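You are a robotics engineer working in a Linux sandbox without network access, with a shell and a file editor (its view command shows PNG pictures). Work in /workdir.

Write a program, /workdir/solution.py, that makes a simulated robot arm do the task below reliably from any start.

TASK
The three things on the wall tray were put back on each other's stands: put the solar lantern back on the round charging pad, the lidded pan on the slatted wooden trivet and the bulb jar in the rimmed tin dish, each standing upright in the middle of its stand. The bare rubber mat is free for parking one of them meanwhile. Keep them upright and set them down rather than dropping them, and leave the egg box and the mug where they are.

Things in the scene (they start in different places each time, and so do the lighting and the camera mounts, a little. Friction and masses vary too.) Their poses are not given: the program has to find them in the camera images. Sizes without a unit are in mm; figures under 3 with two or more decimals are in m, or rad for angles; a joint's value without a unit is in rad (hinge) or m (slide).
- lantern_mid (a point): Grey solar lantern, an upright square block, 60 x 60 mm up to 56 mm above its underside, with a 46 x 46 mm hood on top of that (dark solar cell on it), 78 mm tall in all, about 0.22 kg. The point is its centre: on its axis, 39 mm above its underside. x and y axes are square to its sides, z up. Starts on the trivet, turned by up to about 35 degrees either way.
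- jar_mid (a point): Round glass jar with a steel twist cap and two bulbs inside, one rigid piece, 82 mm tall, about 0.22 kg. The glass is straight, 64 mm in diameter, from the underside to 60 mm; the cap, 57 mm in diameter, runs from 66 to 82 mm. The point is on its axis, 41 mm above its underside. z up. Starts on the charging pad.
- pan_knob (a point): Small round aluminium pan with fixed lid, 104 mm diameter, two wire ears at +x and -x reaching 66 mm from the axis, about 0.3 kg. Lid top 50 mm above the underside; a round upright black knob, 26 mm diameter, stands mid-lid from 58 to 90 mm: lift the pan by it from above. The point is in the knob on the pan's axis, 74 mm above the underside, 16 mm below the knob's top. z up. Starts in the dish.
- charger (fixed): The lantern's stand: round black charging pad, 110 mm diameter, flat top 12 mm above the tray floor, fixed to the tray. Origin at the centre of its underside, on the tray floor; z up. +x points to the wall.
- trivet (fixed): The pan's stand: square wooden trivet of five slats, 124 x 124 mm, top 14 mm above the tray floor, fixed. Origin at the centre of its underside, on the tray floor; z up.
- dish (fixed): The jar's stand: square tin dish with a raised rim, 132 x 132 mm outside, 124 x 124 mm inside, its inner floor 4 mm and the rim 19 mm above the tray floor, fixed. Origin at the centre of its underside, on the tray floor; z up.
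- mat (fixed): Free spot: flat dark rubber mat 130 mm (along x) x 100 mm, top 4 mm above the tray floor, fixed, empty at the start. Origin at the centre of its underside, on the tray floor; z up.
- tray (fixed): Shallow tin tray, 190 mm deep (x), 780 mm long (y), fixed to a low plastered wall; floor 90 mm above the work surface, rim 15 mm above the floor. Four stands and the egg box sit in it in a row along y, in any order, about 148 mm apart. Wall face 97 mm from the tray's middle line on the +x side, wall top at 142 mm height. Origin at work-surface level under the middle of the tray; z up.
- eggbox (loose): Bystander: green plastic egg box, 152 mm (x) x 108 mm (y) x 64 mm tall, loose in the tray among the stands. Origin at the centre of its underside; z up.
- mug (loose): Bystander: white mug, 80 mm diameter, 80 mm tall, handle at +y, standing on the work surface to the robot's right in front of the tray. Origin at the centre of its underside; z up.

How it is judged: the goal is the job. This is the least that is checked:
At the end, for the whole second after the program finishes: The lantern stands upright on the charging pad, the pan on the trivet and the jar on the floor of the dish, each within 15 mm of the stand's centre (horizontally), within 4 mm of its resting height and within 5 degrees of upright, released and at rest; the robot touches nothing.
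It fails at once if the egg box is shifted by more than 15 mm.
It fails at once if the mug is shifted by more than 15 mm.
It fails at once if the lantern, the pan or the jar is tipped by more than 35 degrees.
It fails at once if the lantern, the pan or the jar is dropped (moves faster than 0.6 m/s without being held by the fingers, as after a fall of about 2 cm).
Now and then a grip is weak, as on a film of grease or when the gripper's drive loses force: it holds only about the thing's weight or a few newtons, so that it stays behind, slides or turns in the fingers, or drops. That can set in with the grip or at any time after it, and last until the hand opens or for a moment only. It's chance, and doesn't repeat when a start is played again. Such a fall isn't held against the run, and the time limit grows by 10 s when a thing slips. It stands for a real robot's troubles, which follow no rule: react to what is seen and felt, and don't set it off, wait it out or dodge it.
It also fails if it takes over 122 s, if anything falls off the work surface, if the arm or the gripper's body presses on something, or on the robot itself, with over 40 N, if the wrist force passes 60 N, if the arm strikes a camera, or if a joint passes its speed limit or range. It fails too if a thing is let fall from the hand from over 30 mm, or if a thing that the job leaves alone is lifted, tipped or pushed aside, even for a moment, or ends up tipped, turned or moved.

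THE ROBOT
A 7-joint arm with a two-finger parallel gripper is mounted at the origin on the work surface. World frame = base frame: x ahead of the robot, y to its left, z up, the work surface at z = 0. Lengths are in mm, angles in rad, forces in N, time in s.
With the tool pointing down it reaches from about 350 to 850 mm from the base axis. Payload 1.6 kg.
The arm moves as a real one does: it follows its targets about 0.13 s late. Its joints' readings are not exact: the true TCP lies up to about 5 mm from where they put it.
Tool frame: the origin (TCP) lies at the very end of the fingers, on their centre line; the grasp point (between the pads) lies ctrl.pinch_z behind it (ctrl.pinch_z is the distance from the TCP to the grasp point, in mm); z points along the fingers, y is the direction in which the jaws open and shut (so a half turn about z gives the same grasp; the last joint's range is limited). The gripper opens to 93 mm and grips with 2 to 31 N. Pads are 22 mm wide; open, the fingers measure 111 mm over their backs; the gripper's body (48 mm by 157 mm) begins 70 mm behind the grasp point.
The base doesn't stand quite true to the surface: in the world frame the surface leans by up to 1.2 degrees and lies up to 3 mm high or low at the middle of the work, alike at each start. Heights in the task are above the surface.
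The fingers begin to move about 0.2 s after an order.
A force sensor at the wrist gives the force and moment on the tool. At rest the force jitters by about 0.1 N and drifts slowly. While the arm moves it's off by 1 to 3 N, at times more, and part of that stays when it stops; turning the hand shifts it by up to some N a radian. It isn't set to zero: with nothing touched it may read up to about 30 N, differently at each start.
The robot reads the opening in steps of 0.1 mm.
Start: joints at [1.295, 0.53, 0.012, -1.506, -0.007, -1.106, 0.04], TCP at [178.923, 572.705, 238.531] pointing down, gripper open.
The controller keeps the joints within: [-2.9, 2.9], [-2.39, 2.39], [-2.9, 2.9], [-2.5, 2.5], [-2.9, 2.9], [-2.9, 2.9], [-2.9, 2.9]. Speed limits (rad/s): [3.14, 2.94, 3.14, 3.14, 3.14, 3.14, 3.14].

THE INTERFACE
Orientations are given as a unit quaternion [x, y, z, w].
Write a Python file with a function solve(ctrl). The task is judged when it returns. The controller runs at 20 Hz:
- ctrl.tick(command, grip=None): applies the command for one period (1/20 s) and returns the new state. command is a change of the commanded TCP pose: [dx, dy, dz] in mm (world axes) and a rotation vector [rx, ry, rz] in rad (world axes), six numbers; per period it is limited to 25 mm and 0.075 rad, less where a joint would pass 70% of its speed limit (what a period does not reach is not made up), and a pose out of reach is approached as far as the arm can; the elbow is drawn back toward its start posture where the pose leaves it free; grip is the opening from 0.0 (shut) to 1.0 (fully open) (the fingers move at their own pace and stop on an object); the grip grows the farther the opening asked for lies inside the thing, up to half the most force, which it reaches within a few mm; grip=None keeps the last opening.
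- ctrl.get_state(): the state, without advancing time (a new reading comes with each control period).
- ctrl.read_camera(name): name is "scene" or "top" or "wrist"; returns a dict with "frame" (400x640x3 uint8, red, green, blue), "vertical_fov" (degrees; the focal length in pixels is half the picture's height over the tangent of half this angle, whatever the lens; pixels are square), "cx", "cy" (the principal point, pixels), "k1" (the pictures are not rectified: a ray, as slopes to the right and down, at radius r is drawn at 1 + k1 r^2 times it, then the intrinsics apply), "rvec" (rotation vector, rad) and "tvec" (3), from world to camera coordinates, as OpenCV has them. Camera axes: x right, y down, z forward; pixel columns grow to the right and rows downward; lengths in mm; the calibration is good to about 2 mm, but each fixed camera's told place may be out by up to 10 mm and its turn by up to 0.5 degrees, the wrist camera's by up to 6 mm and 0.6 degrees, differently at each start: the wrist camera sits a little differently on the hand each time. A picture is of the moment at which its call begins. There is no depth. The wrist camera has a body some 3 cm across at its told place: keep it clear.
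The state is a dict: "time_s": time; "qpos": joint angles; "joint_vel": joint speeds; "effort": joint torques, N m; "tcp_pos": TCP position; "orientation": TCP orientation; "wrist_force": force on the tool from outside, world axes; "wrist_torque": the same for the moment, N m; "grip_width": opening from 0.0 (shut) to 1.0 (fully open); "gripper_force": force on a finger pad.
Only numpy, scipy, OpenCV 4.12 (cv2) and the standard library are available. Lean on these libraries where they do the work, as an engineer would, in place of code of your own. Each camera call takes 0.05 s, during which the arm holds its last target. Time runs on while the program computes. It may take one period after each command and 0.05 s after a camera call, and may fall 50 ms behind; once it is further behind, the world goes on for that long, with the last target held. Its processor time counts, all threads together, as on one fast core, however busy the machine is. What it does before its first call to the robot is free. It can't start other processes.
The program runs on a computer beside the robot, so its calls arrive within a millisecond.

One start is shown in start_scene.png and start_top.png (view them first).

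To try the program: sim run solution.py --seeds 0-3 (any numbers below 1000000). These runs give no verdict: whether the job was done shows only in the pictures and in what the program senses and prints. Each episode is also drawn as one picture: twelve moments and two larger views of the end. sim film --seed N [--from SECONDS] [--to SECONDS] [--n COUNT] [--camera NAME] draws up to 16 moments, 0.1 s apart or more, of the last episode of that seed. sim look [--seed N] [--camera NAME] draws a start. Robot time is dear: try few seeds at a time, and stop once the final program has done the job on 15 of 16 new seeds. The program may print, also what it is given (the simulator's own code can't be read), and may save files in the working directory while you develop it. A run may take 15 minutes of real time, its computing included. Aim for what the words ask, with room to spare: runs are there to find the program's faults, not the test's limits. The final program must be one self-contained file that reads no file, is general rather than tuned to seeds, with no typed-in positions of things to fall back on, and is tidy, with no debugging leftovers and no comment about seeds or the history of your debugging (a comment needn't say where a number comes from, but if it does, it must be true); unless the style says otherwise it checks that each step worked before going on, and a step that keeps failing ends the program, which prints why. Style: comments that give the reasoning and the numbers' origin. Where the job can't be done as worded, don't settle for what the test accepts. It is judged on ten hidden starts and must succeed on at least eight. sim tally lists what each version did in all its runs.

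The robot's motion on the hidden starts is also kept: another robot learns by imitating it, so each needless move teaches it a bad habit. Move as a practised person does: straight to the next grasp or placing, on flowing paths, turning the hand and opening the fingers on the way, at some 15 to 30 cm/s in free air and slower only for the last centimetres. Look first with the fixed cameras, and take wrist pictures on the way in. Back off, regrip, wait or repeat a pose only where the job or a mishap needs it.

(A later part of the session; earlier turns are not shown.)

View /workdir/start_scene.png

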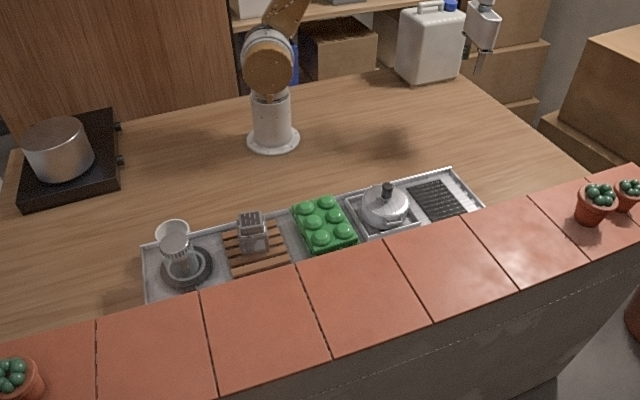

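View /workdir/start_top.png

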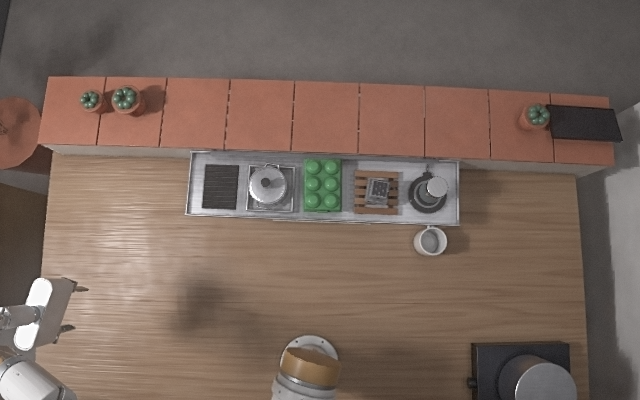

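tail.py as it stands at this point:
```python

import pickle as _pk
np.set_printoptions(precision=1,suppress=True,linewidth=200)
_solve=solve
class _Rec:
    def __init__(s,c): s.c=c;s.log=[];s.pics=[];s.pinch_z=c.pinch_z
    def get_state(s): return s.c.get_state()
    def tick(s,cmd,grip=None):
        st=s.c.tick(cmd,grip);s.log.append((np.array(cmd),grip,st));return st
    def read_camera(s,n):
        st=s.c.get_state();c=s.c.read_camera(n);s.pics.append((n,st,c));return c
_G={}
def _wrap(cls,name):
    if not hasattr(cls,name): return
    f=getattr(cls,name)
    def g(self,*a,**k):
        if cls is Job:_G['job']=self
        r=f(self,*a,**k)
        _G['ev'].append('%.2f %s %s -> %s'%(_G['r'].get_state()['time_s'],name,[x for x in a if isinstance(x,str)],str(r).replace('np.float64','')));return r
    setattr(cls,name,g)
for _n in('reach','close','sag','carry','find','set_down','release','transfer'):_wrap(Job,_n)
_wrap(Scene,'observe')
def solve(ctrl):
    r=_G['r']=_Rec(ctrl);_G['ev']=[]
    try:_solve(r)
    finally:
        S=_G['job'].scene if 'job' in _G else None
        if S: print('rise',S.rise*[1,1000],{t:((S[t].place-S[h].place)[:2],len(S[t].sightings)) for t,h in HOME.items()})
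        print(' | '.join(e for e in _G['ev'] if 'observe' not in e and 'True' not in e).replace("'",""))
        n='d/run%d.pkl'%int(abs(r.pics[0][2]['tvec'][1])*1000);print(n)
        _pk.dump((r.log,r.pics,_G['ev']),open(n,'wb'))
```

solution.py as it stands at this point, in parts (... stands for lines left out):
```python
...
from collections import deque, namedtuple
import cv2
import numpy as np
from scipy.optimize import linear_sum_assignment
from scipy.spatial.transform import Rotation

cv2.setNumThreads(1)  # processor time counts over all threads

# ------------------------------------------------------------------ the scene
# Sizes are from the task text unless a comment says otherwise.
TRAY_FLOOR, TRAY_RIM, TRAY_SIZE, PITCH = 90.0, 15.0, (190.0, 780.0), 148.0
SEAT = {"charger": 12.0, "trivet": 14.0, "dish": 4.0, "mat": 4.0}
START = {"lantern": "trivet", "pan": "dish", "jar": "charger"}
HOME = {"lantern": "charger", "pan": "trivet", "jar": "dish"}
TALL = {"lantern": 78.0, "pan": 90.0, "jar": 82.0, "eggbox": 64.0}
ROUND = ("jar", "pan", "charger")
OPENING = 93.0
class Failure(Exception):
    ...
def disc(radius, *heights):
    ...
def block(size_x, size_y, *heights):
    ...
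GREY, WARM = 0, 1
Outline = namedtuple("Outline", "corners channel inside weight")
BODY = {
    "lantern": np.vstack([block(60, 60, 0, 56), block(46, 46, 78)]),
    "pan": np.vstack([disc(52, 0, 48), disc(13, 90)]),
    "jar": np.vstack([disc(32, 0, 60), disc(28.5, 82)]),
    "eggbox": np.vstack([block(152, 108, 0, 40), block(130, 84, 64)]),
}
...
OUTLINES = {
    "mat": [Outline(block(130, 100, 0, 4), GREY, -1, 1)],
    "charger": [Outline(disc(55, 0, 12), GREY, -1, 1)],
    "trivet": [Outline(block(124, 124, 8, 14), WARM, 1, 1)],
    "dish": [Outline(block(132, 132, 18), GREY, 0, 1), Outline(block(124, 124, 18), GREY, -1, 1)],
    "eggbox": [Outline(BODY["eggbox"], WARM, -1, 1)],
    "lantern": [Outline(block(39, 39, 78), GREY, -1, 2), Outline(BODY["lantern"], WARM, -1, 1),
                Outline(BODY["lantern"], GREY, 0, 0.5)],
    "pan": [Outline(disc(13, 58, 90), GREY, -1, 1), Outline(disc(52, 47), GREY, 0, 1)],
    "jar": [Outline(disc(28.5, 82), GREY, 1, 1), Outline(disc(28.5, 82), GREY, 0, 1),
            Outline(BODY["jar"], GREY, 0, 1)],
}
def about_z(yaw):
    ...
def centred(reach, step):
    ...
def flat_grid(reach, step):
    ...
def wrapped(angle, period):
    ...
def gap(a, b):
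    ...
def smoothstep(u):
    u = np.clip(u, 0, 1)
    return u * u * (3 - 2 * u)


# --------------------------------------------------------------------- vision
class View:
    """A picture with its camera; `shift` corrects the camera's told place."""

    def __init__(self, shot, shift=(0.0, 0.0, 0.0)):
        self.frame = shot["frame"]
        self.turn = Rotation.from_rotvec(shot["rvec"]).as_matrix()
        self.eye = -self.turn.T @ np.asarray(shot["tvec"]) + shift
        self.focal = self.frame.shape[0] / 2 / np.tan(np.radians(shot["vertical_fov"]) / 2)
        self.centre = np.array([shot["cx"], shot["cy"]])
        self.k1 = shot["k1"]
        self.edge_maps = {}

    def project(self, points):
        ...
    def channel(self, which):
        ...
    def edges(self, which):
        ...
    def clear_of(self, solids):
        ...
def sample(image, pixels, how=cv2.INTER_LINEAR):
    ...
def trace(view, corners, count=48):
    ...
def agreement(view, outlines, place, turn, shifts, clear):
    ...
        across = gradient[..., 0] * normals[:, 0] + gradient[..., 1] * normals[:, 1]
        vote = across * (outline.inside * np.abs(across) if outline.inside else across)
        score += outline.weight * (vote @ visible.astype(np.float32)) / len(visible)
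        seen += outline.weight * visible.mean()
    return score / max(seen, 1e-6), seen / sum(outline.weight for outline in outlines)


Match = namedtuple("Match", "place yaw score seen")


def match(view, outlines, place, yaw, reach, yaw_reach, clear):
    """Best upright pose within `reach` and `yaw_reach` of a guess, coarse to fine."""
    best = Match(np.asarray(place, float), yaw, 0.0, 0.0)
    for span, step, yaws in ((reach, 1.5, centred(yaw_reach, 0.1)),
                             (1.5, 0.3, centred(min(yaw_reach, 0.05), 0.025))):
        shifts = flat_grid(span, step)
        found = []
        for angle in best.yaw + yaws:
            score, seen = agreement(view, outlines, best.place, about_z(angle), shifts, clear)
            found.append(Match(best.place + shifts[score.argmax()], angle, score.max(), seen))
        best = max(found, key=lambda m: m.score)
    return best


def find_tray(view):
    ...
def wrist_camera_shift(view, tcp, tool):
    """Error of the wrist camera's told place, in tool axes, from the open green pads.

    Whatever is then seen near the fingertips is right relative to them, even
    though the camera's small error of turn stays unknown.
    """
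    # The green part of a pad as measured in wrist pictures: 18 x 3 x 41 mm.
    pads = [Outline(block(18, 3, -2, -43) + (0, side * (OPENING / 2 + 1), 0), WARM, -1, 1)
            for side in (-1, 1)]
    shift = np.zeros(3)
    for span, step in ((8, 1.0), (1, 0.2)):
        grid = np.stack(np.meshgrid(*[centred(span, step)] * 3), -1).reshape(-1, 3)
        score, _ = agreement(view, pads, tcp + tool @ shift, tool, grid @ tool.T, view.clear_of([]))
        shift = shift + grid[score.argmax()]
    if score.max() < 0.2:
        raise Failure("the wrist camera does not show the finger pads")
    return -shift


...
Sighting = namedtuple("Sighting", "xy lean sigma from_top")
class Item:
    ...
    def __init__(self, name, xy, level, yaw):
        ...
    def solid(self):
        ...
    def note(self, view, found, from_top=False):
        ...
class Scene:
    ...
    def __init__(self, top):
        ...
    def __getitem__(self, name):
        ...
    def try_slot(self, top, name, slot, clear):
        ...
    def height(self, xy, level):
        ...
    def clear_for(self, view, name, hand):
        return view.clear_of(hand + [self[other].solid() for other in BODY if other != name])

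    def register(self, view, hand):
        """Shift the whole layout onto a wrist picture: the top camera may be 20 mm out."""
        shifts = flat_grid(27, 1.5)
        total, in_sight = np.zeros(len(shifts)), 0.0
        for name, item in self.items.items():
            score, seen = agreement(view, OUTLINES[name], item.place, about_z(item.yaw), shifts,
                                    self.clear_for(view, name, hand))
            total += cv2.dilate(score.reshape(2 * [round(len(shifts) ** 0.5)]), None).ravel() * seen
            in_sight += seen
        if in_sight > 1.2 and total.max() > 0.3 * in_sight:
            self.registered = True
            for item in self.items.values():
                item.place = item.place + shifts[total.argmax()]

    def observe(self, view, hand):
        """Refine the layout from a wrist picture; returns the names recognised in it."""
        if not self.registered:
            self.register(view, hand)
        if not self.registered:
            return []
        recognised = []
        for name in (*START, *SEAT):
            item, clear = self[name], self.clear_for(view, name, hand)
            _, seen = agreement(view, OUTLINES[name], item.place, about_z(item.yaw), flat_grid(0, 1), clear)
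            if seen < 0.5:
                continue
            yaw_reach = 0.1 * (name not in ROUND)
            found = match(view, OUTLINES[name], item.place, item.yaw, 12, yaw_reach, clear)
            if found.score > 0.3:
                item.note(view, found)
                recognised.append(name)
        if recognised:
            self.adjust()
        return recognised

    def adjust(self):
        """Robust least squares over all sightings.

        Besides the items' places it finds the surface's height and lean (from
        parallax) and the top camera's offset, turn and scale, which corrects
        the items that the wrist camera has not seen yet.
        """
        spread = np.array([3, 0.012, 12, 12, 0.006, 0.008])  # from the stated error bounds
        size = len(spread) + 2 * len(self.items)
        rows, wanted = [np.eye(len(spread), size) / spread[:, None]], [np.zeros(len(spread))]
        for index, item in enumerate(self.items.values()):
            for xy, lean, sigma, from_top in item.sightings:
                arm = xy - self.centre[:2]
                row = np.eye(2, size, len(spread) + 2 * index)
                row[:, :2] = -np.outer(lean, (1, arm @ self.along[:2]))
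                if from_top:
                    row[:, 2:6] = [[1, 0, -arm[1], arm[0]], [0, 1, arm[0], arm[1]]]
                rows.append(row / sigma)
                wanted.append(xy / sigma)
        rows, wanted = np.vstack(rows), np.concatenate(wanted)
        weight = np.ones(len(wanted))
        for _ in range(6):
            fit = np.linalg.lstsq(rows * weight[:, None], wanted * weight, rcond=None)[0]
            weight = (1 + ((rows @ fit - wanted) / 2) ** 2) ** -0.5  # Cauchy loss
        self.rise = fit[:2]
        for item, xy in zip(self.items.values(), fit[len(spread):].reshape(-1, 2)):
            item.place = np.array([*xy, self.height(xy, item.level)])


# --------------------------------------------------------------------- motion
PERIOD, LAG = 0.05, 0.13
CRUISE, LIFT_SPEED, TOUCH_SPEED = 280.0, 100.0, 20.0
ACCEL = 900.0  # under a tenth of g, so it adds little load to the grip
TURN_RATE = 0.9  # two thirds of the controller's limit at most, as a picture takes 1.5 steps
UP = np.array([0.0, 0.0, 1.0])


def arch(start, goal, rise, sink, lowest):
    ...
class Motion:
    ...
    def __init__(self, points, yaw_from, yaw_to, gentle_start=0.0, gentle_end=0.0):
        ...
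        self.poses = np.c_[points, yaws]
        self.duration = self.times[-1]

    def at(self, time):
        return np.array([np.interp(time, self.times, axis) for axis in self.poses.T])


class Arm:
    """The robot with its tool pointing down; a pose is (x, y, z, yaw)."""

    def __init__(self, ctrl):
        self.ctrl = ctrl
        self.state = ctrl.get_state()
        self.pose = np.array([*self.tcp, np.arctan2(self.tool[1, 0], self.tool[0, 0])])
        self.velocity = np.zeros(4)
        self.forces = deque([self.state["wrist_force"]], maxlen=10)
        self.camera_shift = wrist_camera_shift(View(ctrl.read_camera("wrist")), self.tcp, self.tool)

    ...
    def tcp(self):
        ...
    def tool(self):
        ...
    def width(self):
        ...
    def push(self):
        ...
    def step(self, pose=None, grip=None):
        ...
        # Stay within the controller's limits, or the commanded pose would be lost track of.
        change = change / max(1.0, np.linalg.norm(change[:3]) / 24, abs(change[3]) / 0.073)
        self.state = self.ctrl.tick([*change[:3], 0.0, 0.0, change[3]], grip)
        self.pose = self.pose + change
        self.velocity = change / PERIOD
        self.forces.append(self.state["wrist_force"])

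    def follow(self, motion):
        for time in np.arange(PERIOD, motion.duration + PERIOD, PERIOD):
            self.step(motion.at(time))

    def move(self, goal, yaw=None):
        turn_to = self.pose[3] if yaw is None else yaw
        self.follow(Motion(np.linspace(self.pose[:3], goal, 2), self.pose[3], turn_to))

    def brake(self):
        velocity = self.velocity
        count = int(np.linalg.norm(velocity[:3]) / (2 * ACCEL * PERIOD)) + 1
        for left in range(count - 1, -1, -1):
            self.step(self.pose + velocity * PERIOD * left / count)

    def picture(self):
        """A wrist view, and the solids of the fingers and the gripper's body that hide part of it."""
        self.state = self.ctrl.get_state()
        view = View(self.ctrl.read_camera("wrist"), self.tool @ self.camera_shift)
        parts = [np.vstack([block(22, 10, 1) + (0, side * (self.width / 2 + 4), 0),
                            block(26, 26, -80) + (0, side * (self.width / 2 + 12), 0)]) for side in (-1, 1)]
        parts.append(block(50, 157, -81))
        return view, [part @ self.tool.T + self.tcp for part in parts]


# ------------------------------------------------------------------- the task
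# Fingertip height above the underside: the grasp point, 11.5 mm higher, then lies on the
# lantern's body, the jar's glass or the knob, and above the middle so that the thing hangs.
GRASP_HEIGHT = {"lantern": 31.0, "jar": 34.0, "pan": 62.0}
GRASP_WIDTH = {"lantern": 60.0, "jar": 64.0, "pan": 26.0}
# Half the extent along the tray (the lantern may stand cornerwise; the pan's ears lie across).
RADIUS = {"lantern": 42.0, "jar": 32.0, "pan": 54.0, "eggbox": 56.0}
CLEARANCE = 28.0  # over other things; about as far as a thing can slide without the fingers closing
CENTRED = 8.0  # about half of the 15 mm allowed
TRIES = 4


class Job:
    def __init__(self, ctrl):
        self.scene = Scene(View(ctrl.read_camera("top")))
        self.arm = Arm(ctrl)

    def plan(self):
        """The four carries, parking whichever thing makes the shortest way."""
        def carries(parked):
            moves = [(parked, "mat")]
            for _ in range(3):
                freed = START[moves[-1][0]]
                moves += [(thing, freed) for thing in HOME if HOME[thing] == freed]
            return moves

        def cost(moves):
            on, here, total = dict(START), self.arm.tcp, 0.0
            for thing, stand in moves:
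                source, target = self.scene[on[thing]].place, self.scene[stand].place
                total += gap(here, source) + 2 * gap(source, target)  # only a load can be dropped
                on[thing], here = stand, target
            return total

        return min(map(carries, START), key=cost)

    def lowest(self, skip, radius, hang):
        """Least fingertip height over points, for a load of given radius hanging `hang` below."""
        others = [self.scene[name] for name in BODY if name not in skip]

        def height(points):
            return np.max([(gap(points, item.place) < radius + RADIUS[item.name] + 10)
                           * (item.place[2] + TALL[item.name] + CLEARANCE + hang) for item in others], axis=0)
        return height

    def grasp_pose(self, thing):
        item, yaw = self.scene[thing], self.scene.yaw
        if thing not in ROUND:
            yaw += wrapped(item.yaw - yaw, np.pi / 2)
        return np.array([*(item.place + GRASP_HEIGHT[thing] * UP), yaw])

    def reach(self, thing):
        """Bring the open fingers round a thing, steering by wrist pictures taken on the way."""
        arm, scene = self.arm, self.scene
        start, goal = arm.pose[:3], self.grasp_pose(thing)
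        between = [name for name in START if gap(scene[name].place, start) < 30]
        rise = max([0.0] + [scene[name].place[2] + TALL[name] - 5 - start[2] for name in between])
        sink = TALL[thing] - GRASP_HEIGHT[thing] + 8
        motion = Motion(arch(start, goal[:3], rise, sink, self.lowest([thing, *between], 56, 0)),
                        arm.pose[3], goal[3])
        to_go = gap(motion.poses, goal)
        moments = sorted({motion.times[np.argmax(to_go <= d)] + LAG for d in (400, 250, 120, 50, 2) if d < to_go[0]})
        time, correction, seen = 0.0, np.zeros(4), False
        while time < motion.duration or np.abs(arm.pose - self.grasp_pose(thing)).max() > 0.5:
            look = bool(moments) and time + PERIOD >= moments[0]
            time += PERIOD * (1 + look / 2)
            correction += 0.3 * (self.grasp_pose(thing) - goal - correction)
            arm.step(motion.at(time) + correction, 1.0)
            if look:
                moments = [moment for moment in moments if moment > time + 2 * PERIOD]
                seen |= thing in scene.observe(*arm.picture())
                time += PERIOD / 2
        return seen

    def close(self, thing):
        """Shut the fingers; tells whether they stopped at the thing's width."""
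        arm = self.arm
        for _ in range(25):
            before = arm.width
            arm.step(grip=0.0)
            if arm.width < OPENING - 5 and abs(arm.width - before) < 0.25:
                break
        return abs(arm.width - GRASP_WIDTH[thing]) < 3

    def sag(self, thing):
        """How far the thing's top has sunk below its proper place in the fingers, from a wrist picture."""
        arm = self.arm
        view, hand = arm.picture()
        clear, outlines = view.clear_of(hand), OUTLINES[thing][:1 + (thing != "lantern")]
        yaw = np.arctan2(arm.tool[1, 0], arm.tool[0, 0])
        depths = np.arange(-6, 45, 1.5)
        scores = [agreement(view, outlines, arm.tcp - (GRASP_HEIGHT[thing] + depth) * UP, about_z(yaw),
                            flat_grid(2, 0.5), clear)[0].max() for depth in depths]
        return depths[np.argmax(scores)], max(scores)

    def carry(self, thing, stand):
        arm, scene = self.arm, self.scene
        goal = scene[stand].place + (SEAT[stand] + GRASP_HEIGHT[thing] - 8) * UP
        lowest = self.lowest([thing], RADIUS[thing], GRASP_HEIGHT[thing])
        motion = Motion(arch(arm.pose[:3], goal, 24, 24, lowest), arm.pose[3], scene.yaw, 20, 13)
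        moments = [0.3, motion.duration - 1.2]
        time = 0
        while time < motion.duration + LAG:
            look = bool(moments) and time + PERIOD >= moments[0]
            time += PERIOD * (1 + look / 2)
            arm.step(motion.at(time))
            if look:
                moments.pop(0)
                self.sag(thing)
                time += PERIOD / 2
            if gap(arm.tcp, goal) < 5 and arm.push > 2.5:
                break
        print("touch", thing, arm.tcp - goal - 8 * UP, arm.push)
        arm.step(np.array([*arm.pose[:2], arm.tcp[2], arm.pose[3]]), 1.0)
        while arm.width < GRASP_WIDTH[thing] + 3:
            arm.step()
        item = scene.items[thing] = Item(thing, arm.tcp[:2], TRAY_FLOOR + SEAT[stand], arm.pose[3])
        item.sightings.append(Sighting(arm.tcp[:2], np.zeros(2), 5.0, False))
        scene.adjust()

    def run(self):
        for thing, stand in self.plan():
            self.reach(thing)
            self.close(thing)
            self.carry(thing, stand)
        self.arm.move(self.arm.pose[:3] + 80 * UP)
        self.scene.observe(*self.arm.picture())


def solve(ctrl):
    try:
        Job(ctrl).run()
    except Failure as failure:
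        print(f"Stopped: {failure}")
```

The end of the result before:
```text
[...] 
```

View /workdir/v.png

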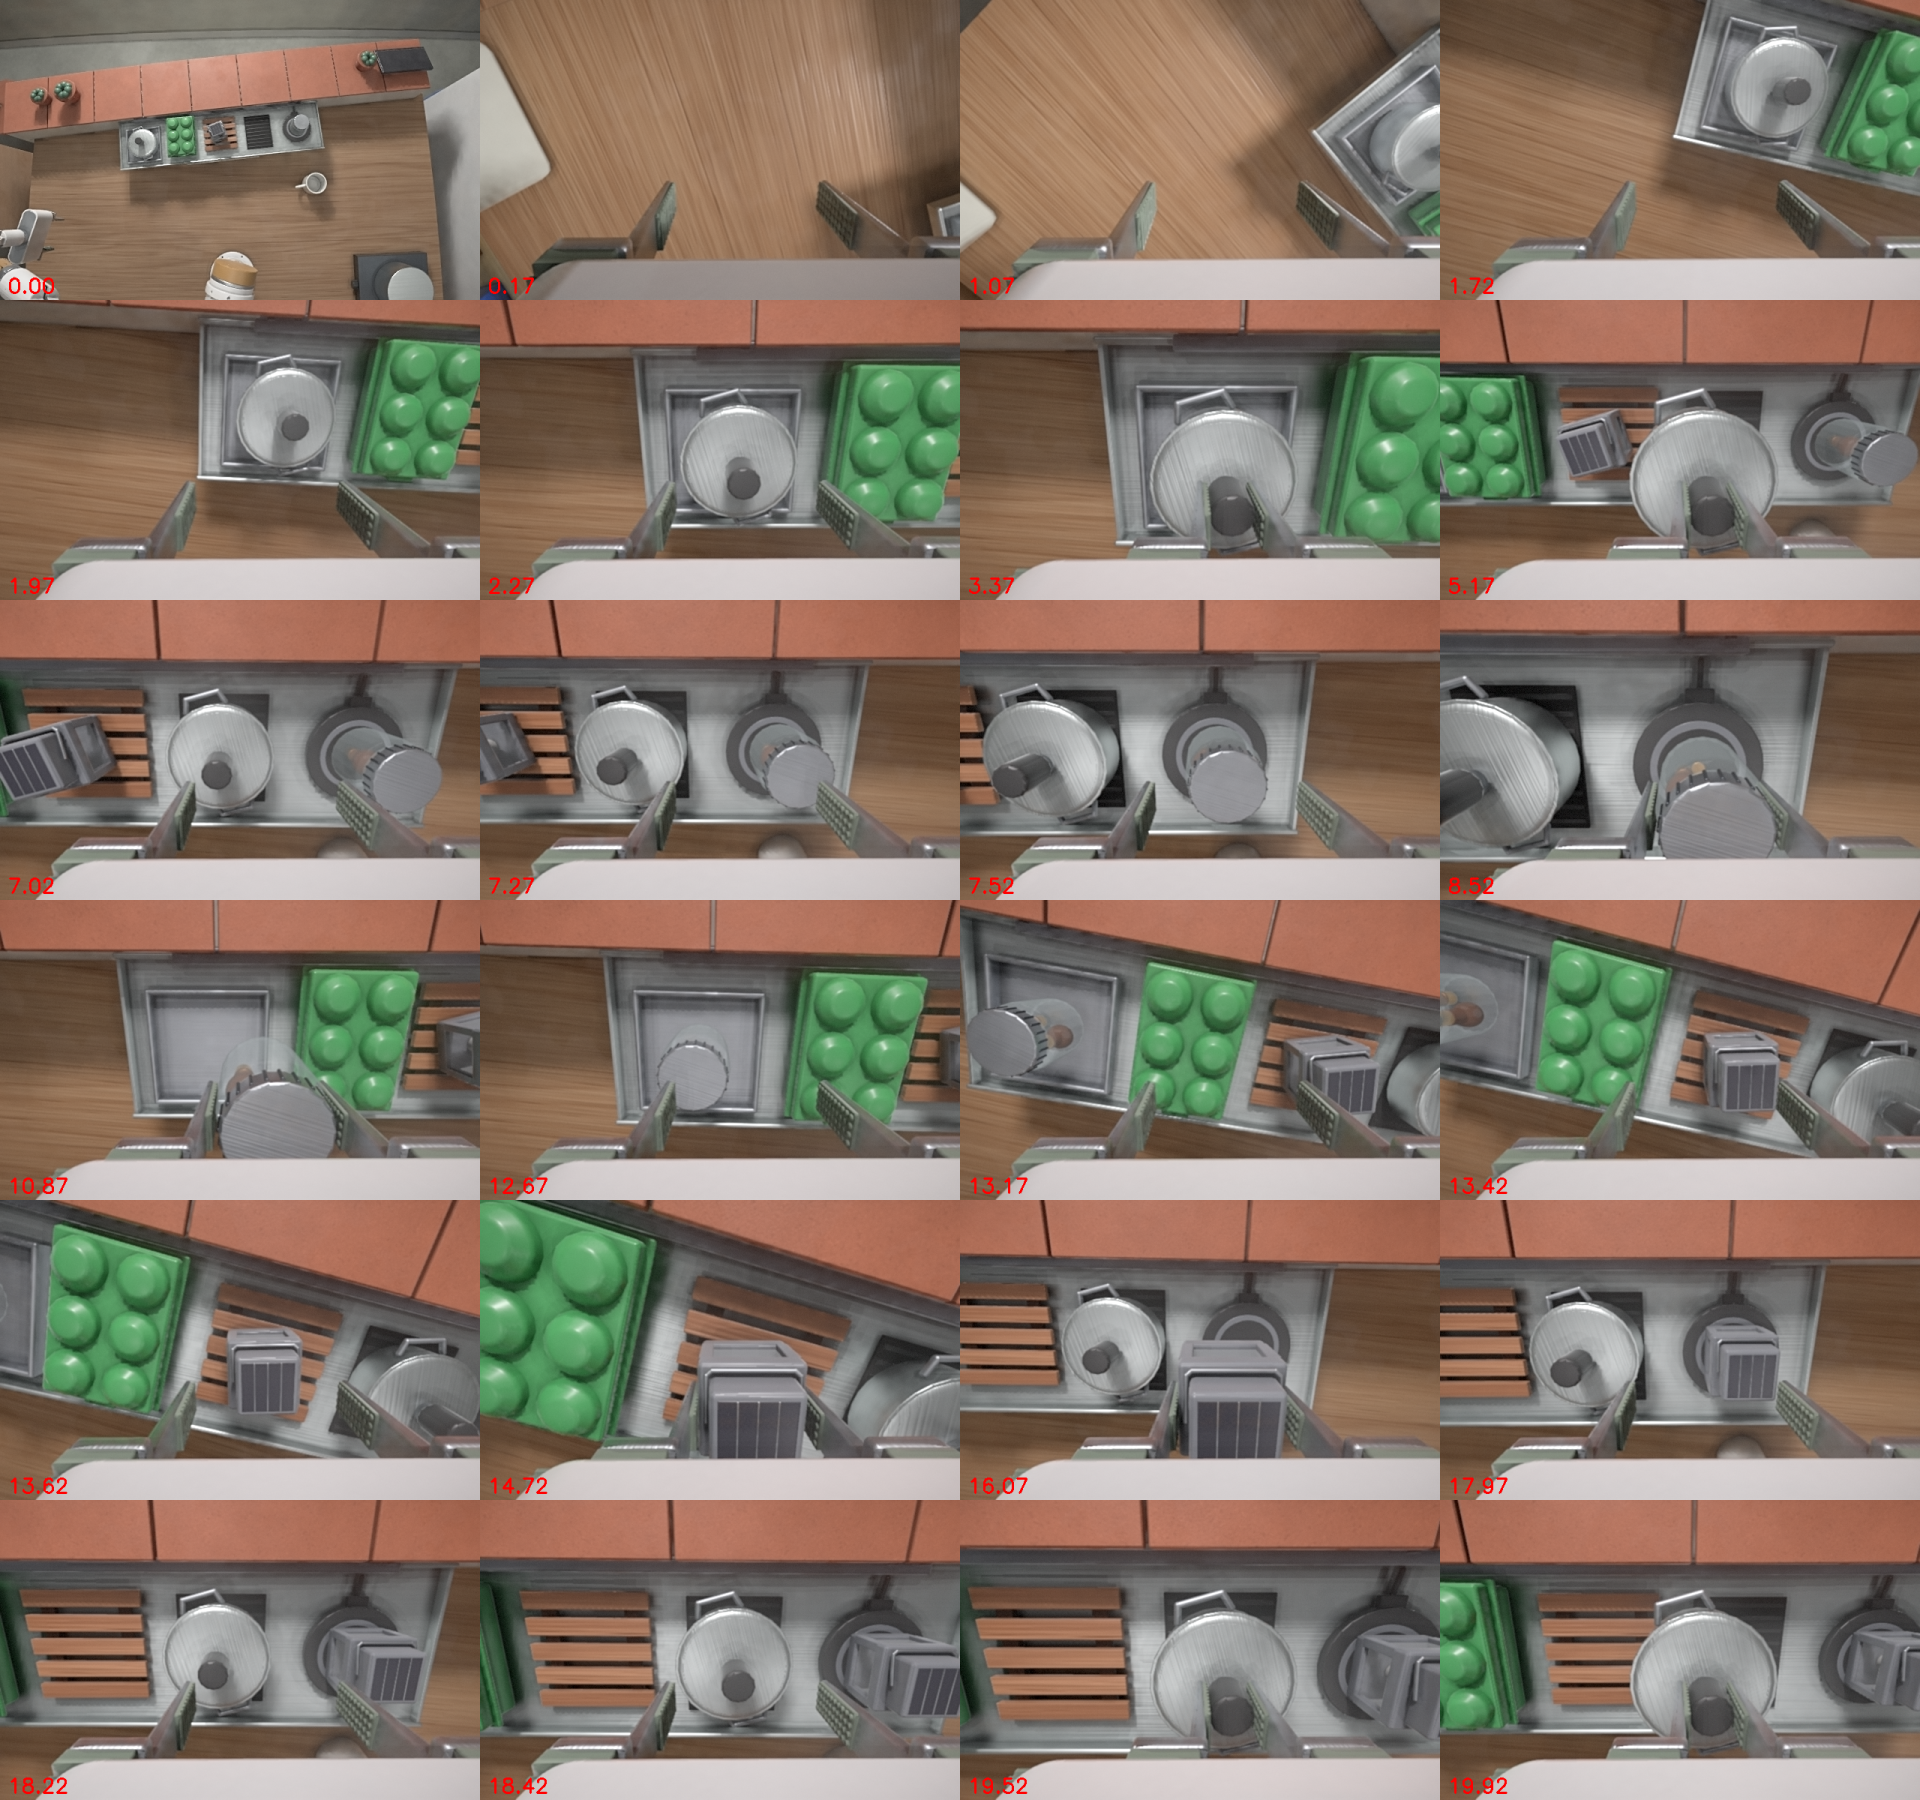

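```bash
cd /workdir; python3 - <<'E'
s=open('solution.py').read()
s=s.replace("280.0, 100.0, 20.0","280.0, 100.0, 15.0")
s=s.replace('''        self.camera_shift = wrist_camera_shift(View(ctrl.read_camera("wrist")), self.tcp, self.tool)
''','''        view = View(ctrl.read_camera("wrist"))
        self.camera_shift = wrist_camera_shift(view, self.tcp, self.tool)
        self.camera_place = self.tool.T @ (view.eye - self.tcp) + self.camera_shift
        self.camera_turn = view.turn @ self.tool
''')
s=s.replace('''    """A picture with its camera; `shift` corrects the camera's told place."""

    def __init__(self, shot, shift=(0.0, 0.0, 0.0)):''','''    """A picture with its camera."""

    def __init__(self, shot):''').replace('np.asarray(shot["tvec"]) + shift','np.asarray(shot["tvec"])')
s=s.replace('view.clear_of(hand + [self','view.clear_of(hand.solids + [self')
s=s.replace('''    def adjust(self):''','''    def put(self, thing, xy, level, yaw):
        """Start a thing's record afresh at a rough place, which sightings will outweigh."""
        self.items[thing] = Item(thing, xy[:2], level, yaw)
        self[thing].sightings.append(Sighting(xy[:2], np.zeros(2), 10.0, False))
        self.adjust()

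    def level_at(self, xy):
        """Height of whatever a thing would stand on at a place in the tray."""
        return TRAY_FLOOR + max(seat * (gap(self[stand].place, xy) < 65) for stand, seat in SEAT.items())

    def search(self, view, hand, thing):
        """Look for a thing standing anywhere in the visible part of the tray, or on the egg box."""
        clear = self.clear_for(view, thing, hand)
        spots = [self.centre + about_z(self.yaw) @ (x, y, 0) for x in centred(50, 50) for y in centred(350, 50)]
        guesses = [(spot, self.level_at(spot), clear) for spot in spots]
        guesses += [(self["eggbox"].place + shift, TRAY_FLOOR + TALL["eggbox"], view.clear_of(hand.solids))
                    for shift in flat_grid(40, 40)]
        best, best_level = Match(None, 0.0, FOUND, 0.0), None
        for spot, level, mask in guesses:
            if gap(spot, view.eye) < 200:
                guess = (*spot[:2], self.height(spot, level))
                found = match(view, OUTLINES[thing], guess, self.yaw, 27, 0.75 * (thing not in ROUND), mask)
                if found.seen > 0.7 and found.score > best.score:
                    best, best_level = found, level
        if best_level is None:
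            return False
        self.put(thing, best.place, best_level, best.yaw)
        return thing in self.observe(view, hand)

    def room_at(self, points, skip):
        """Least horizontal distance from the points to the wall, the egg box or another thing."""
        box = self["eggbox"]
        beyond = np.abs((points - box.place) @ about_z(box.yaw))[:, :2] - (76, 54)
        return np.min([WALL - (points - self.centre) @ about_z(self.yaw)[:, 0], beyond.max(axis=1),
                       *(gap(points, self[name].place) - RADIUS[name] for name in START if name != skip)])

    def adjust(self):''')
s=s.replace('''            self.registered = True
''','''            self.registered = True
            self.centre = self.centre + shifts[total.argmax()]
''')
s=s.replace("found.score > 0.3:","found.score > FOUND:").replace("0.3 * in_sight","FOUND * in_sight")
s=s.replace('Match = namedtuple("Match", "place yaw score seen")','Match = namedtuple("Match", "place yaw score seen")\nFOUND = 0.3  # true matches in wrist pictures mostly score 0.35 to 0.9')
s=s.replace("TRAY_SIZE, PITCH = 90.0, 15.0, (190.0, 780.0), 148.0","TRAY_SIZE, PITCH, WALL = 90.0, 15.0, (190.0, 780.0), 148.0, 97.0")
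s=s.replace('ROUND = (','''# Half the extent along the tray: the lantern may stand cornerwise, the pan's ears lie across.
RADIUS = {"lantern": 42.0, "jar": 32.0, "pan": 54.0, "eggbox": 56.0}
ROUND = (''',1)
s=s[:s.index('    def picture(self):')]+'''    def picture(self):
        """A wrist view, and the hand as it was at that very moment."""
        view = View(self.ctrl.read_camera("wrist"))
        tool = view.turn.T @ self.camera_turn
        view.eye = view.eye + tool @ self.camera_shift
        tcp = view.eye - tool @ self.camera_place
        parts = [np.vstack([block(22, 10, 1) + (0, side * (self.width / 2 + 4), 0),
                            block(26, 26, -80) + (0, side * (self.width / 2 + 12), 0)]) for side in (-1, 1)]
        parts.append(block(50, 157, -81))
        return view, Hand(tcp, tool, [part @ tool.T + tcp for part in parts])


# ------------------------------------------------------------------- the task
# Fingertip height above the underside: the grasp point, 11.5 mm higher, then lies on the
# lantern's body, the jar's glass or the knob, and above the middle so that the thing hangs.
GRASP_HEIGHT = {"lantern": 31.0, "jar": 34.0, "pan": 62.0}
GRASP_WIDTH = {"lantern": 60.0, "jar": 64.0, "pan": 26.0}
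FIRM = 8.0  # half of the 15.5 N that shut fingers give
TOUCH, BUMP = 3.0, 10.0  # above the force sensor's noise when creeping, and at speed
CLEARANCE = 28.0  # over other things; about as far as a thing can slide before the fingers close in
CENTRED = 8.0  # about half of the 15 mm allowed
TRIES = 4


class Hold:
    """Watches a gripped thing for sliding, by its outline in the wrist picture."""

    def __init__(self, arm, thing):
        self.arm, self.width = arm, arm.width
        self.outlines = OUTLINES[thing][:1 if thing == "lantern" else 2]  # those free of the background
        self.seat = np.array([0.0, 0.0, -GRASP_HEIGHT[thing]])
        self.seat = self.locate(centred(4, 2), 5)

    def locate(self, depths, reach):
        view, hand = self.arm.picture()
        clear, shifts = view.clear_of(hand.solids), flat_grid(reach, 0.5)
        upright = hand.tool * (1, -1, -1)
        best_score, best = 0.2, None
        for depth in depths:
            seat = self.seat - depth * UP
            score, _ = agreement(view, self.outlines, hand.tcp + upright @ seat, upright, shifts @ upright.T, clear)
            if best is None or score.max() > best_score:
                best_score, best = score.max(), seat + shifts[score.argmax()]
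        return best

    def sag(self):
        """How far the thing has slid down since it was gripped."""
        return self.seat[2] - self.locate(np.arange(-10, 45, 1.0), 0.5)[2]

    def changed(self):
        return self.arm.state["gripper_force"] < FIRM or abs(self.arm.width - self.width) > 2

    def lost(self):
        return self.arm.width < 0.6 * self.width  # narrower than the hood, the cap or the knob


class Job:
    def __init__(self, ctrl):
        self.scene = Scene(View(ctrl.read_camera("top")))
        self.arm = Arm(ctrl)

    def plan(self):
        """The four carries, parking whichever thing makes the shortest way."""
        def carries(parked):
            moves = [(parked, "mat")]
            for _ in range(3):
                freed = START[moves[-1][0]]
                moves += [(thing, freed) for thing in HOME if HOME[thing] == freed]
            return moves

        def cost(moves):
            on, here, total = dict(START), self.arm.tcp, 0.0
            for thing, stand in moves:
                source, target = self.scene[on[thing]].place, self.scene[stand].place
                total += gap(here, source) + 2 * gap(source, target)  # carrying is the riskier part
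                on[thing], here = stand, target
            return total

        return min(map(carries, START), key=cost)

    def lowest(self, skip, radius, hang):
        """Least fingertip height over points, for a load of given radius hanging `hang` below."""
        others = [self.scene[name] for name in BODY if name not in skip]

        def height(points):
            return np.max([(gap(points, item.place) < radius + RADIUS[item.name] + 10)
                           * (item.place[2] + TALL[item.name] + CLEARANCE + hang) for item in others], axis=0)
        return height

    def grasp_yaw(self, thing):
        """Jaws as nearly along the tray as the thing's faces and the room for the fingers allow."""
        scene, item = self.scene, self.scene[thing]
        turns = centred(np.pi / 2, np.pi / 12) if thing in ROUND else wrapped(
            item.yaw - scene.yaw + np.array([0, np.pi / 2]), np.pi)

        def merit(turn):
            fingers = item.place + block(22, 111, 0) @ about_z(scene.yaw + turn).T
            return min(scene.room_at(fingers, thing), 8.0) - abs(turn)
        return scene.yaw + max(turns, key=merit)

    def empty_motion(self, goal, sink, skip):
        """An arch for the open hand, rising first from any thing that stands between the fingers."""
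        start = self.arm.pose
        between = [name for name in START if gap(self.scene[name].place, start[:3]) < 30]
        rise = max([0.0] + [self.scene[name].place[2] + TALL[name] - 5 - start[2] for name in between])
        points = arch(start[:3], goal[:3], rise, sink, self.lowest([*skip, *between], 111 / 2, 0))
        return Motion(points, start[3], goal[3])

    def reach(self, thing):
        """Bring the open fingers round a thing, steering by wrist pictures taken on the way."""
        arm, item = self.arm, self.scene[thing]
        place, yaw = item.place, item.yaw
        goal = np.array([*(place + GRASP_HEIGHT[thing] * UP), self.grasp_yaw(thing)])
        motion = self.empty_motion(goal, TALL[thing] - GRASP_HEIGHT[thing] + 8, [thing])
        to_go = gap(motion.poses, goal)
        # The first picture checks the thing just left; the last comes as the hand turns downward.
        marks = [to_go[0] - 10] + [mark for mark in (400, 250, 130, 70, 20) if mark < to_go[0] - 40]
        moments = [motion.times[np.argmax(to_go <= mark)] + LAG for mark in marks]
        correction, seen = np.zeros(4), False
        for time, look in motion.ticks(moments):
            wanted = np.array([*(item.place - place), item.yaw - yaw])
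            correction += 0.35 * (wanted - correction)
            arm.step(motion.at(time) + correction, 1.0)
            if look:
                seen |= thing in self.scene.observe(*arm.picture())
            if arm.push > BUMP:
                arm.hold_height()
                return False
            if look and time >= moments[-1] and not seen:
                arm.brake()
                return False
        return seen

    def close(self, thing):
        """Shut the fingers; tells whether they stopped firmly at the thing's width."""
        arm = self.arm
        for _ in range(25):
            arm.step(grip=0.0)
            if arm.state["gripper_force"] > FIRM and arm.width < GRASP_WIDTH[thing] + 0.5:
                break
        return arm.state["gripper_force"] > FIRM and abs(arm.width - GRASP_WIDTH[thing]) < 4

    def release(self):
        arm = self.arm
        free = min(arm.width + 3, OPENING - 1)
        for _ in range(20):
            arm.step(grip=1.0)
            if arm.width > free:
                return
        raise Failure("the fingers do not open")

    def laden_motion(self, thing, xy, level, rise, sag, doubt):
        """An arch that ends by creeping from `doubt` above the expected touchdown to 8 mm below it."""
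        arm, hang = self.arm, GRASP_HEIGHT[thing] + sag
        goal = np.array([*xy[:2], self.scene.height(xy, level) + hang - 8])
        points = arch(arm.pose[:3], goal, rise, 24, self.lowest([thing], RADIUS[thing], hang))
        yaw = self.scene.yaw if gap(goal, arm.pose[:3]) > 60 else arm.pose[3]
        return Motion(points, arm.pose[3], yaw, min(rise, 20), 8 + doubt)

    def carry(self, thing, stand):
        """Take the gripped thing to a stand; tells whether it touched down there without a slip."""
        arm, scene = self.arm, self.scene
        hold = Hold(arm, thing)
        target, level = scene[stand].place, TRAY_FLOOR + SEAT[stand]
        motion = self.laden_motion(thing, target, level, 24, 0, 5)  # 24 mm up clears the dish's rim
        # Look once it is a centimetre up, then about twice a second until the way down.
        last = motion.times[np.argmax(gap(motion.poses[:, :3], target) < 25)]
        for _, look in motion.ticks(np.linspace(0.3, last, max(2, round(last / 0.6) + 1))):
            arm.step(motion.at(_))
            if gap(arm.tcp, target) < 5 and arm.tcp[2] < motion.poses[-1, 2] + 15 and arm.push > TOUCH:
                arm.hold_height(grip=1.0)
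                self.release()
                scene.put(thing, arm.tcp, level, arm.pose[3])
                return True
            if hold.changed() or arm.push > BUMP or (look and abs(hold.sag()) > 4):
                break
        print(f"The {thing} slipped in the fingers.")
        self.rescue(thing, stand, hold)
        return False

    def rescue(self, thing, stand, hold):
        """Set a slipping thing down on the nearest free place; never open the hand on it in the air."""
        arm, scene = self.arm, self.scene
        if arm.push > BUMP:
            arm.hold_height()
        else:
            arm.brake()
        places = [(scene[thing].place, scene[thing].level)]
        places += [(scene[name].place, TRAY_FLOOR + SEAT[name]) for name in SEAT
                   if all(gap(scene[name].place, scene[other].place) > 90 for other in START)
                   and (thing, name) != ("pan", "dish")]
        xy, level = min(places, key=lambda place: gap(place[0], arm.pose[:3]) + 0.3 * gap(place[0], scene[stand].place))
        if not hold.lost():
            sag = max(hold.sag(), 0.0)
            motion = self.laden_motion(thing, xy, level, 0, sag, 10)
            for time, _ in motion.ticks([]):
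                arm.step(motion.at(time))
                if hold.lost() or (gap(arm.tcp, xy) < 8 and arm.push > TOUCH and arm.tcp[2] < motion.poses[-1, 2] + 30):
                    arm.hold_height()
                    break
        self.release()
        scene.put(thing, arm.tcp, scene.level_at(arm.tcp), arm.pose[3])

    def find(self, thing):
        """After a mishap, look down on the tray from where the thing was last, then to both sides."""
        arm, scene = self.arm, self.scene
        last = (scene[thing].place - scene.centre) @ scene.along
        for aside in (0, -170, 170):
            # 30 mm short of the middle line and 180 mm up, the camera sees the tray's whole depth.
            spot = scene.centre + about_z(scene.yaw) @ (-30, np.clip(last + aside, -300, 300), 180)
            arm.follow(self.empty_motion(np.array([*spot, scene.yaw]), -30, []), 1.0)
            if scene.search(*arm.picture(), thing):
                return
        raise Failure(f"the {thing} is not standing in the tray any more")

    def transfer(self, thing, stand):
        for _ in range(TRIES):
            if not self.reach(thing):
                print(f"The {thing} is not where it was expected.")
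            elif not self.close(thing):
                print(f"No firm grip on the {thing}.")
                self.release()
            elif self.carry(thing, stand):
                return
            self.find(thing)
            if gap(self.scene[thing].place, self.scene[stand].place) < CENTRED:
                return
        raise Failure(f"{TRIES} tries did not get the {thing} onto the {stand}")

    def withdraw(self):
        """Lift the fingers clear of everything in the tray and look at what they left."""
        arm = self.arm
        clear = TRAY_FLOOR + SEAT["trivet"] + TALL["pan"] + CLEARANCE
        if arm.pose[2] < clear - 1:
            arm.follow(Motion(np.array([arm.pose[:3], [*arm.pose[:2], clear]]), arm.pose[3], arm.pose[3]))
            self.scene.observe(*arm.picture())

    def run(self):
        scene = self.scene
        moves = self.plan()
        for _ in range(TRIES):
            for thing, stand in moves:
                self.transfer(thing, stand)
            self.withdraw()
            for thing in HOME:
                if len(scene[thing].sightings) < 2:  # not seen since it was let go
                    self.find(thing)
            errors = {thing: gap(scene[thing].place, scene[stand].place) for thing, stand in HOME.items()}
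            moves = [(thing, HOME[thing]) for thing in HOME if errors[thing] > CENTRED]
            if not moves:
                print("Done. Off centre:", ", ".join(f"{thing} {error:.1f} mm" for thing, error in errors.items()))
                return
        raise Failure("the things do not stay in the middle of their stands")


def solve(ctrl):
    try:
        Job(ctrl).run()
    except Failure as failure:
        print(f"Stopped: {failure}.")
'''
s=s.replace("for _, look in motion.ticks(np","for time, look in motion.ticks(np").replace("motion.at(_)","motion.at(time)").replace("best_score, best = 0.2, None","best_score, best = -np.inf, None").replace("best is None or score.max()","score.max()")
a=s.index('    def follow(self');b=s.index('    def brake(')
s=s[:a]+'''    def follow(self, motion, grip=None):
        for time, _ in motion.ticks([]):
            self.step(motion.at(time), grip)

    def hold_height(self, grip=None):
        """Take back the command's lead over the arm, so that it stops pressing down."""
        self.step(np.array([*self.pose[:2], self.tcp[2], self.pose[3]]), grip)

'''+s[b:]
s=s.replace('''

class Arm:''','''
    def ticks(self, moments):
        """The time to command in each period, and whether one of the picture moments has come.

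        The target is held during a picture, so the steps before and after it
        are half as long again and the arm glides through.
        """
        time, pending = 0.0, list(moments)
        while time < self.duration:
            look = bool(pending) and time + 1.5 * PERIOD >= pending[0]
            time += PERIOD * (1 + look / 2)
            yield time, look
            if look:
                pending = [moment for moment in pending if moment > time]
                time += PERIOD / 2


Hand = namedtuple("Hand", "tcp tool solids")  # solids: the fingers and the body, which hide things


class Arm:''')
open('solution.py','w').write(s)
t=open('tail.py').read()
t=t.replace("'set_down','release','transfer'","'rescue'").replace("_wrap(Scene,'observe')","_wrap(Scene,'observe');_wrap(Hold,'sag');_wrap(Scene,'search')")
t=t.replace("and 'True' not in e)","and 'True' not in e and '(0.0)' not in e and '1.0)' not in e)")
open('tail.py','w').write(t)
E
cat solution.py tail.py > dev.py; sim run dev.py --seeds 2-7
```

```text
seed 2: ran (21.65 s, 0.1 s of it while the program computed)
  peaks (forces smoothed over 0.04 s; joint_speed as a share of its limit): {'wrist_N': 22.41, 'joint_speed': 0.41}
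  printed:
    Done. Off centre: lantern 3.5 mm, pan 1.7 mm, jar 2.3 mm
    rise [-3.3 14.7] {'lantern': (array([-3. , -1.7]), 2), 'pan': (array([ 0.6, -1.6]), 10), 'jar': (array([ 2.2, -0.8]), 4)}
    3.80 sag [] -> 0.0 | 4.15 sag [] -> 0.0 | 4.45 sag [] -> 0.0 | 8.30 sag [] -> 0.0 | 8.85 sag [] -> 1.0 | 12.55 sag [] -> 2.0 | 13.10 sag [] -> 4.0 | 16.95 sag [] -> 1.0 | 17.45 sag [] -> 1.0 | 17.90 sag [] -> 1.0 | 18.40 sag [] -> 1.0 | 18.90 sag [] -> 2.0
    d/run478591.pkl
seed 3: ran (26.02 s, 0.17 s of it while the program computed)
  peaks (forces smoothed over 0.04 s; joint_speed as a share of its limit): {'wrist_N': 21.91, 'joint_speed': 0.24}
  printed:
    The pan slipped in the fingers.
    Done. Off centre: lantern 0.4 mm, pan 0.4 mm, jar 1.8 mm
    rise [-2.6  1.4] {'lantern': (array([0.4, 0.1]), 3), 'pan': (array([ 0.3, -0.3]), 2), 'jar': (array([0.3, 1.8]), 4)}
    3.51 sag [] -> 10.0 | 3.96 rescue [pan, mat] -> None | 3.96 carry [pan, mat] -> False | 4.96 find [pan] -> None | 6.76 sag [] -> 0.0 | 7.26 sag [] -> 3.0 | 10.11 sag [] -> 1.0 | 10.56 sag [] -> 0.0 | 10.96 sag [] -> 0.0 | 11.41 sag [] -> 1.0 | 16.46 sag [] -> 0.0 | 17.06 sag [] -> 0.0 | 17.61 sag [] -> 0.0 | 21.01 sag [] -> 0.0 | 21.46 sag [] -> -2.0 | 21.91 sag [] -> -4.0 | 22.41 sag [] -> -3.0 | 22.86 sag [] -> 0.0
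    d/run452151.pkl
seed 4: ran (21.96 s, 0.16 s of it while the program computed)
  peaks (forces smoothed over 0.04 s; joint_speed as a share of its limit): {'wrist_N': 16.09, 'joint_speed': 0.19}
  printed:
    Done. Off centre: lantern 0.8 mm, pan 1.5 mm, jar 1.2 mm
    rise [-2.2  3.7] {'lantern': (array([ 0.8, -0. ]), 2), 'pan': (array([ 1. , -1.1]), 6), 'jar': (array([-1.2,  0.1]), 4)}
    3.81 sag [] -> -1.0 | 4.26 sag [] -> -1.0 | 4.71 sag [] -> -1.0 | 5.21 sag [] -> -1.0 | 5.66 sag [] -> -1.0 | 9.81 sag [] -> 0.0 | 10.36 sag [] -> 0.0 | 14.06 sag [] -> 0.0 | 14.61 sag [] -> 2.0 | 18.41 sag [] -> 0.0 | 18.96 sag [] -> 0.0
    d/run470454.pkl
seed 5: ran (26.8 s, 0.2 s of it while the program computed)
  peaks (forces smoothed over 0.04 s; joint_speed as a share of its limit): {'wrist_N': 19.53, 'joint_speed': 0.39}
  printed:
    Stopped: the jar is not standing in the tray any more.
    rise [0.1 4.2] {'lantern': (array([-1.5,  0.4]), 5), 'pan': (array([ 0.8, -1.6]), 4), 'jar': (array([ 0.8, -0.2]), 1)}
    3.51 sag [] -> 1.0 | 4.06 sag [] -> -1.0 | 7.96 sag [] -> -1.0 | 8.56 sag [] -> -1.0 | 9.11 sag [] -> -1.0 | 9.71 sag [] -> -1.0 | 14.71 sag [] -> 0.0 | 15.26 sag [] -> 2.0 | 19.01 sag [] -> 1.0 | 19.46 sag [] -> 1.0 | 19.91 sag [] -> 1.0 | 20.41 sag [] -> 1.0 | 20.86 sag [] -> 1.0 | 23.66 search [jar] -> False | 23.91 search [jar] -> False | 25.41 search [jar] -> False
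    d/run462751.pkl
seed 6: ran (21.77 s, 0.12 s of it while the program computed)
  peaks (forces smoothed over 0.04 s; joint_speed as a share of its limit): {'wrist_N': 19.67, 'joint_speed': 0.27}
  printed:
    Done. Off centre: lantern 0.4 mm, pan 1.3 mm, jar 0.6 mm
    rise [-1.2  7.9] {'lantern': (array([-0.2, -0.4]), 3), 'pan': (array([1.2, 0.4]), 2), 'jar': (array([-0.3,  0.5]), 7)}
    3.87 sag [] -> 0.0 | 4.42 sag [] -> -1.0 | 8.12 sag [] -> 0.0 | 8.67 sag [] -> 0.0 | 12.52 sag [] -> 0.0 | 12.97 sag [] -> 0.0 | 13.42 sag [] -> 0.0 | 13.87 sag [] -> 0.0 | 14.32 sag [] -> 0.0 | 18.32 sag [] -> 1.0 | 18.87 sag [] -> -4.0
    d/run473951.pkl
seed 7: ran (23.96 s, 0.11 s of it while the program computed)
  peaks (forces smoothed over 0.04 s; joint_speed as a share of its limit): {'wrist_N': 19.25, 'joint_speed': 0.21}
  printed:
    Done. Off centre: lantern 0.6 mm, pan 2.0 mm, jar 1.0 mm
    rise [-1.5 -0.3] {'lantern': (array([-0.5, -0.2]), 2), 'pan': (array([2. , 0.1]), 3), 'jar': (array([-0.9,  0.2]), 3)}
    4.11 sag [] -> 1.0 | 4.56 sag [] -> 1.0 | 5.01 sag [] -> 0.0 | 5.41 sag [] -> 0.0 | 8.91 sag [] -> -1.0 | 9.46 sag [] -> -1.0 | 13.16 sag [] -> 0.0 | 13.76 sag [] -> 0.0 | 14.31 sag [] -> 2.0 | 14.91 sag [] -> 0.0 | 18.36 sag [] -> 1.0 | 18.96 sag [] -> 0.0 | 19.51 sag [] -> 0.0 | 20.11 sag [] -> 1.0 | 20.71 sag [] -> 1.0
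    d/run467739.pkl
seed 2 drawn, picture: /workdir/pics/film_16_2.png
seed 3 drawn, picture: /workdir/pics/film_16_3.png
seed 4 drawn, picture: /workdir/pics/film_16_4.png
seed 5 drawn, picture: /workdir/pics/film_16_5.png
seed 6 drawn, picture: /workdir/pics/film_16_6.png
seed 7 drawn, picture: /workdir/pics/film_16_7.png
6 run
```

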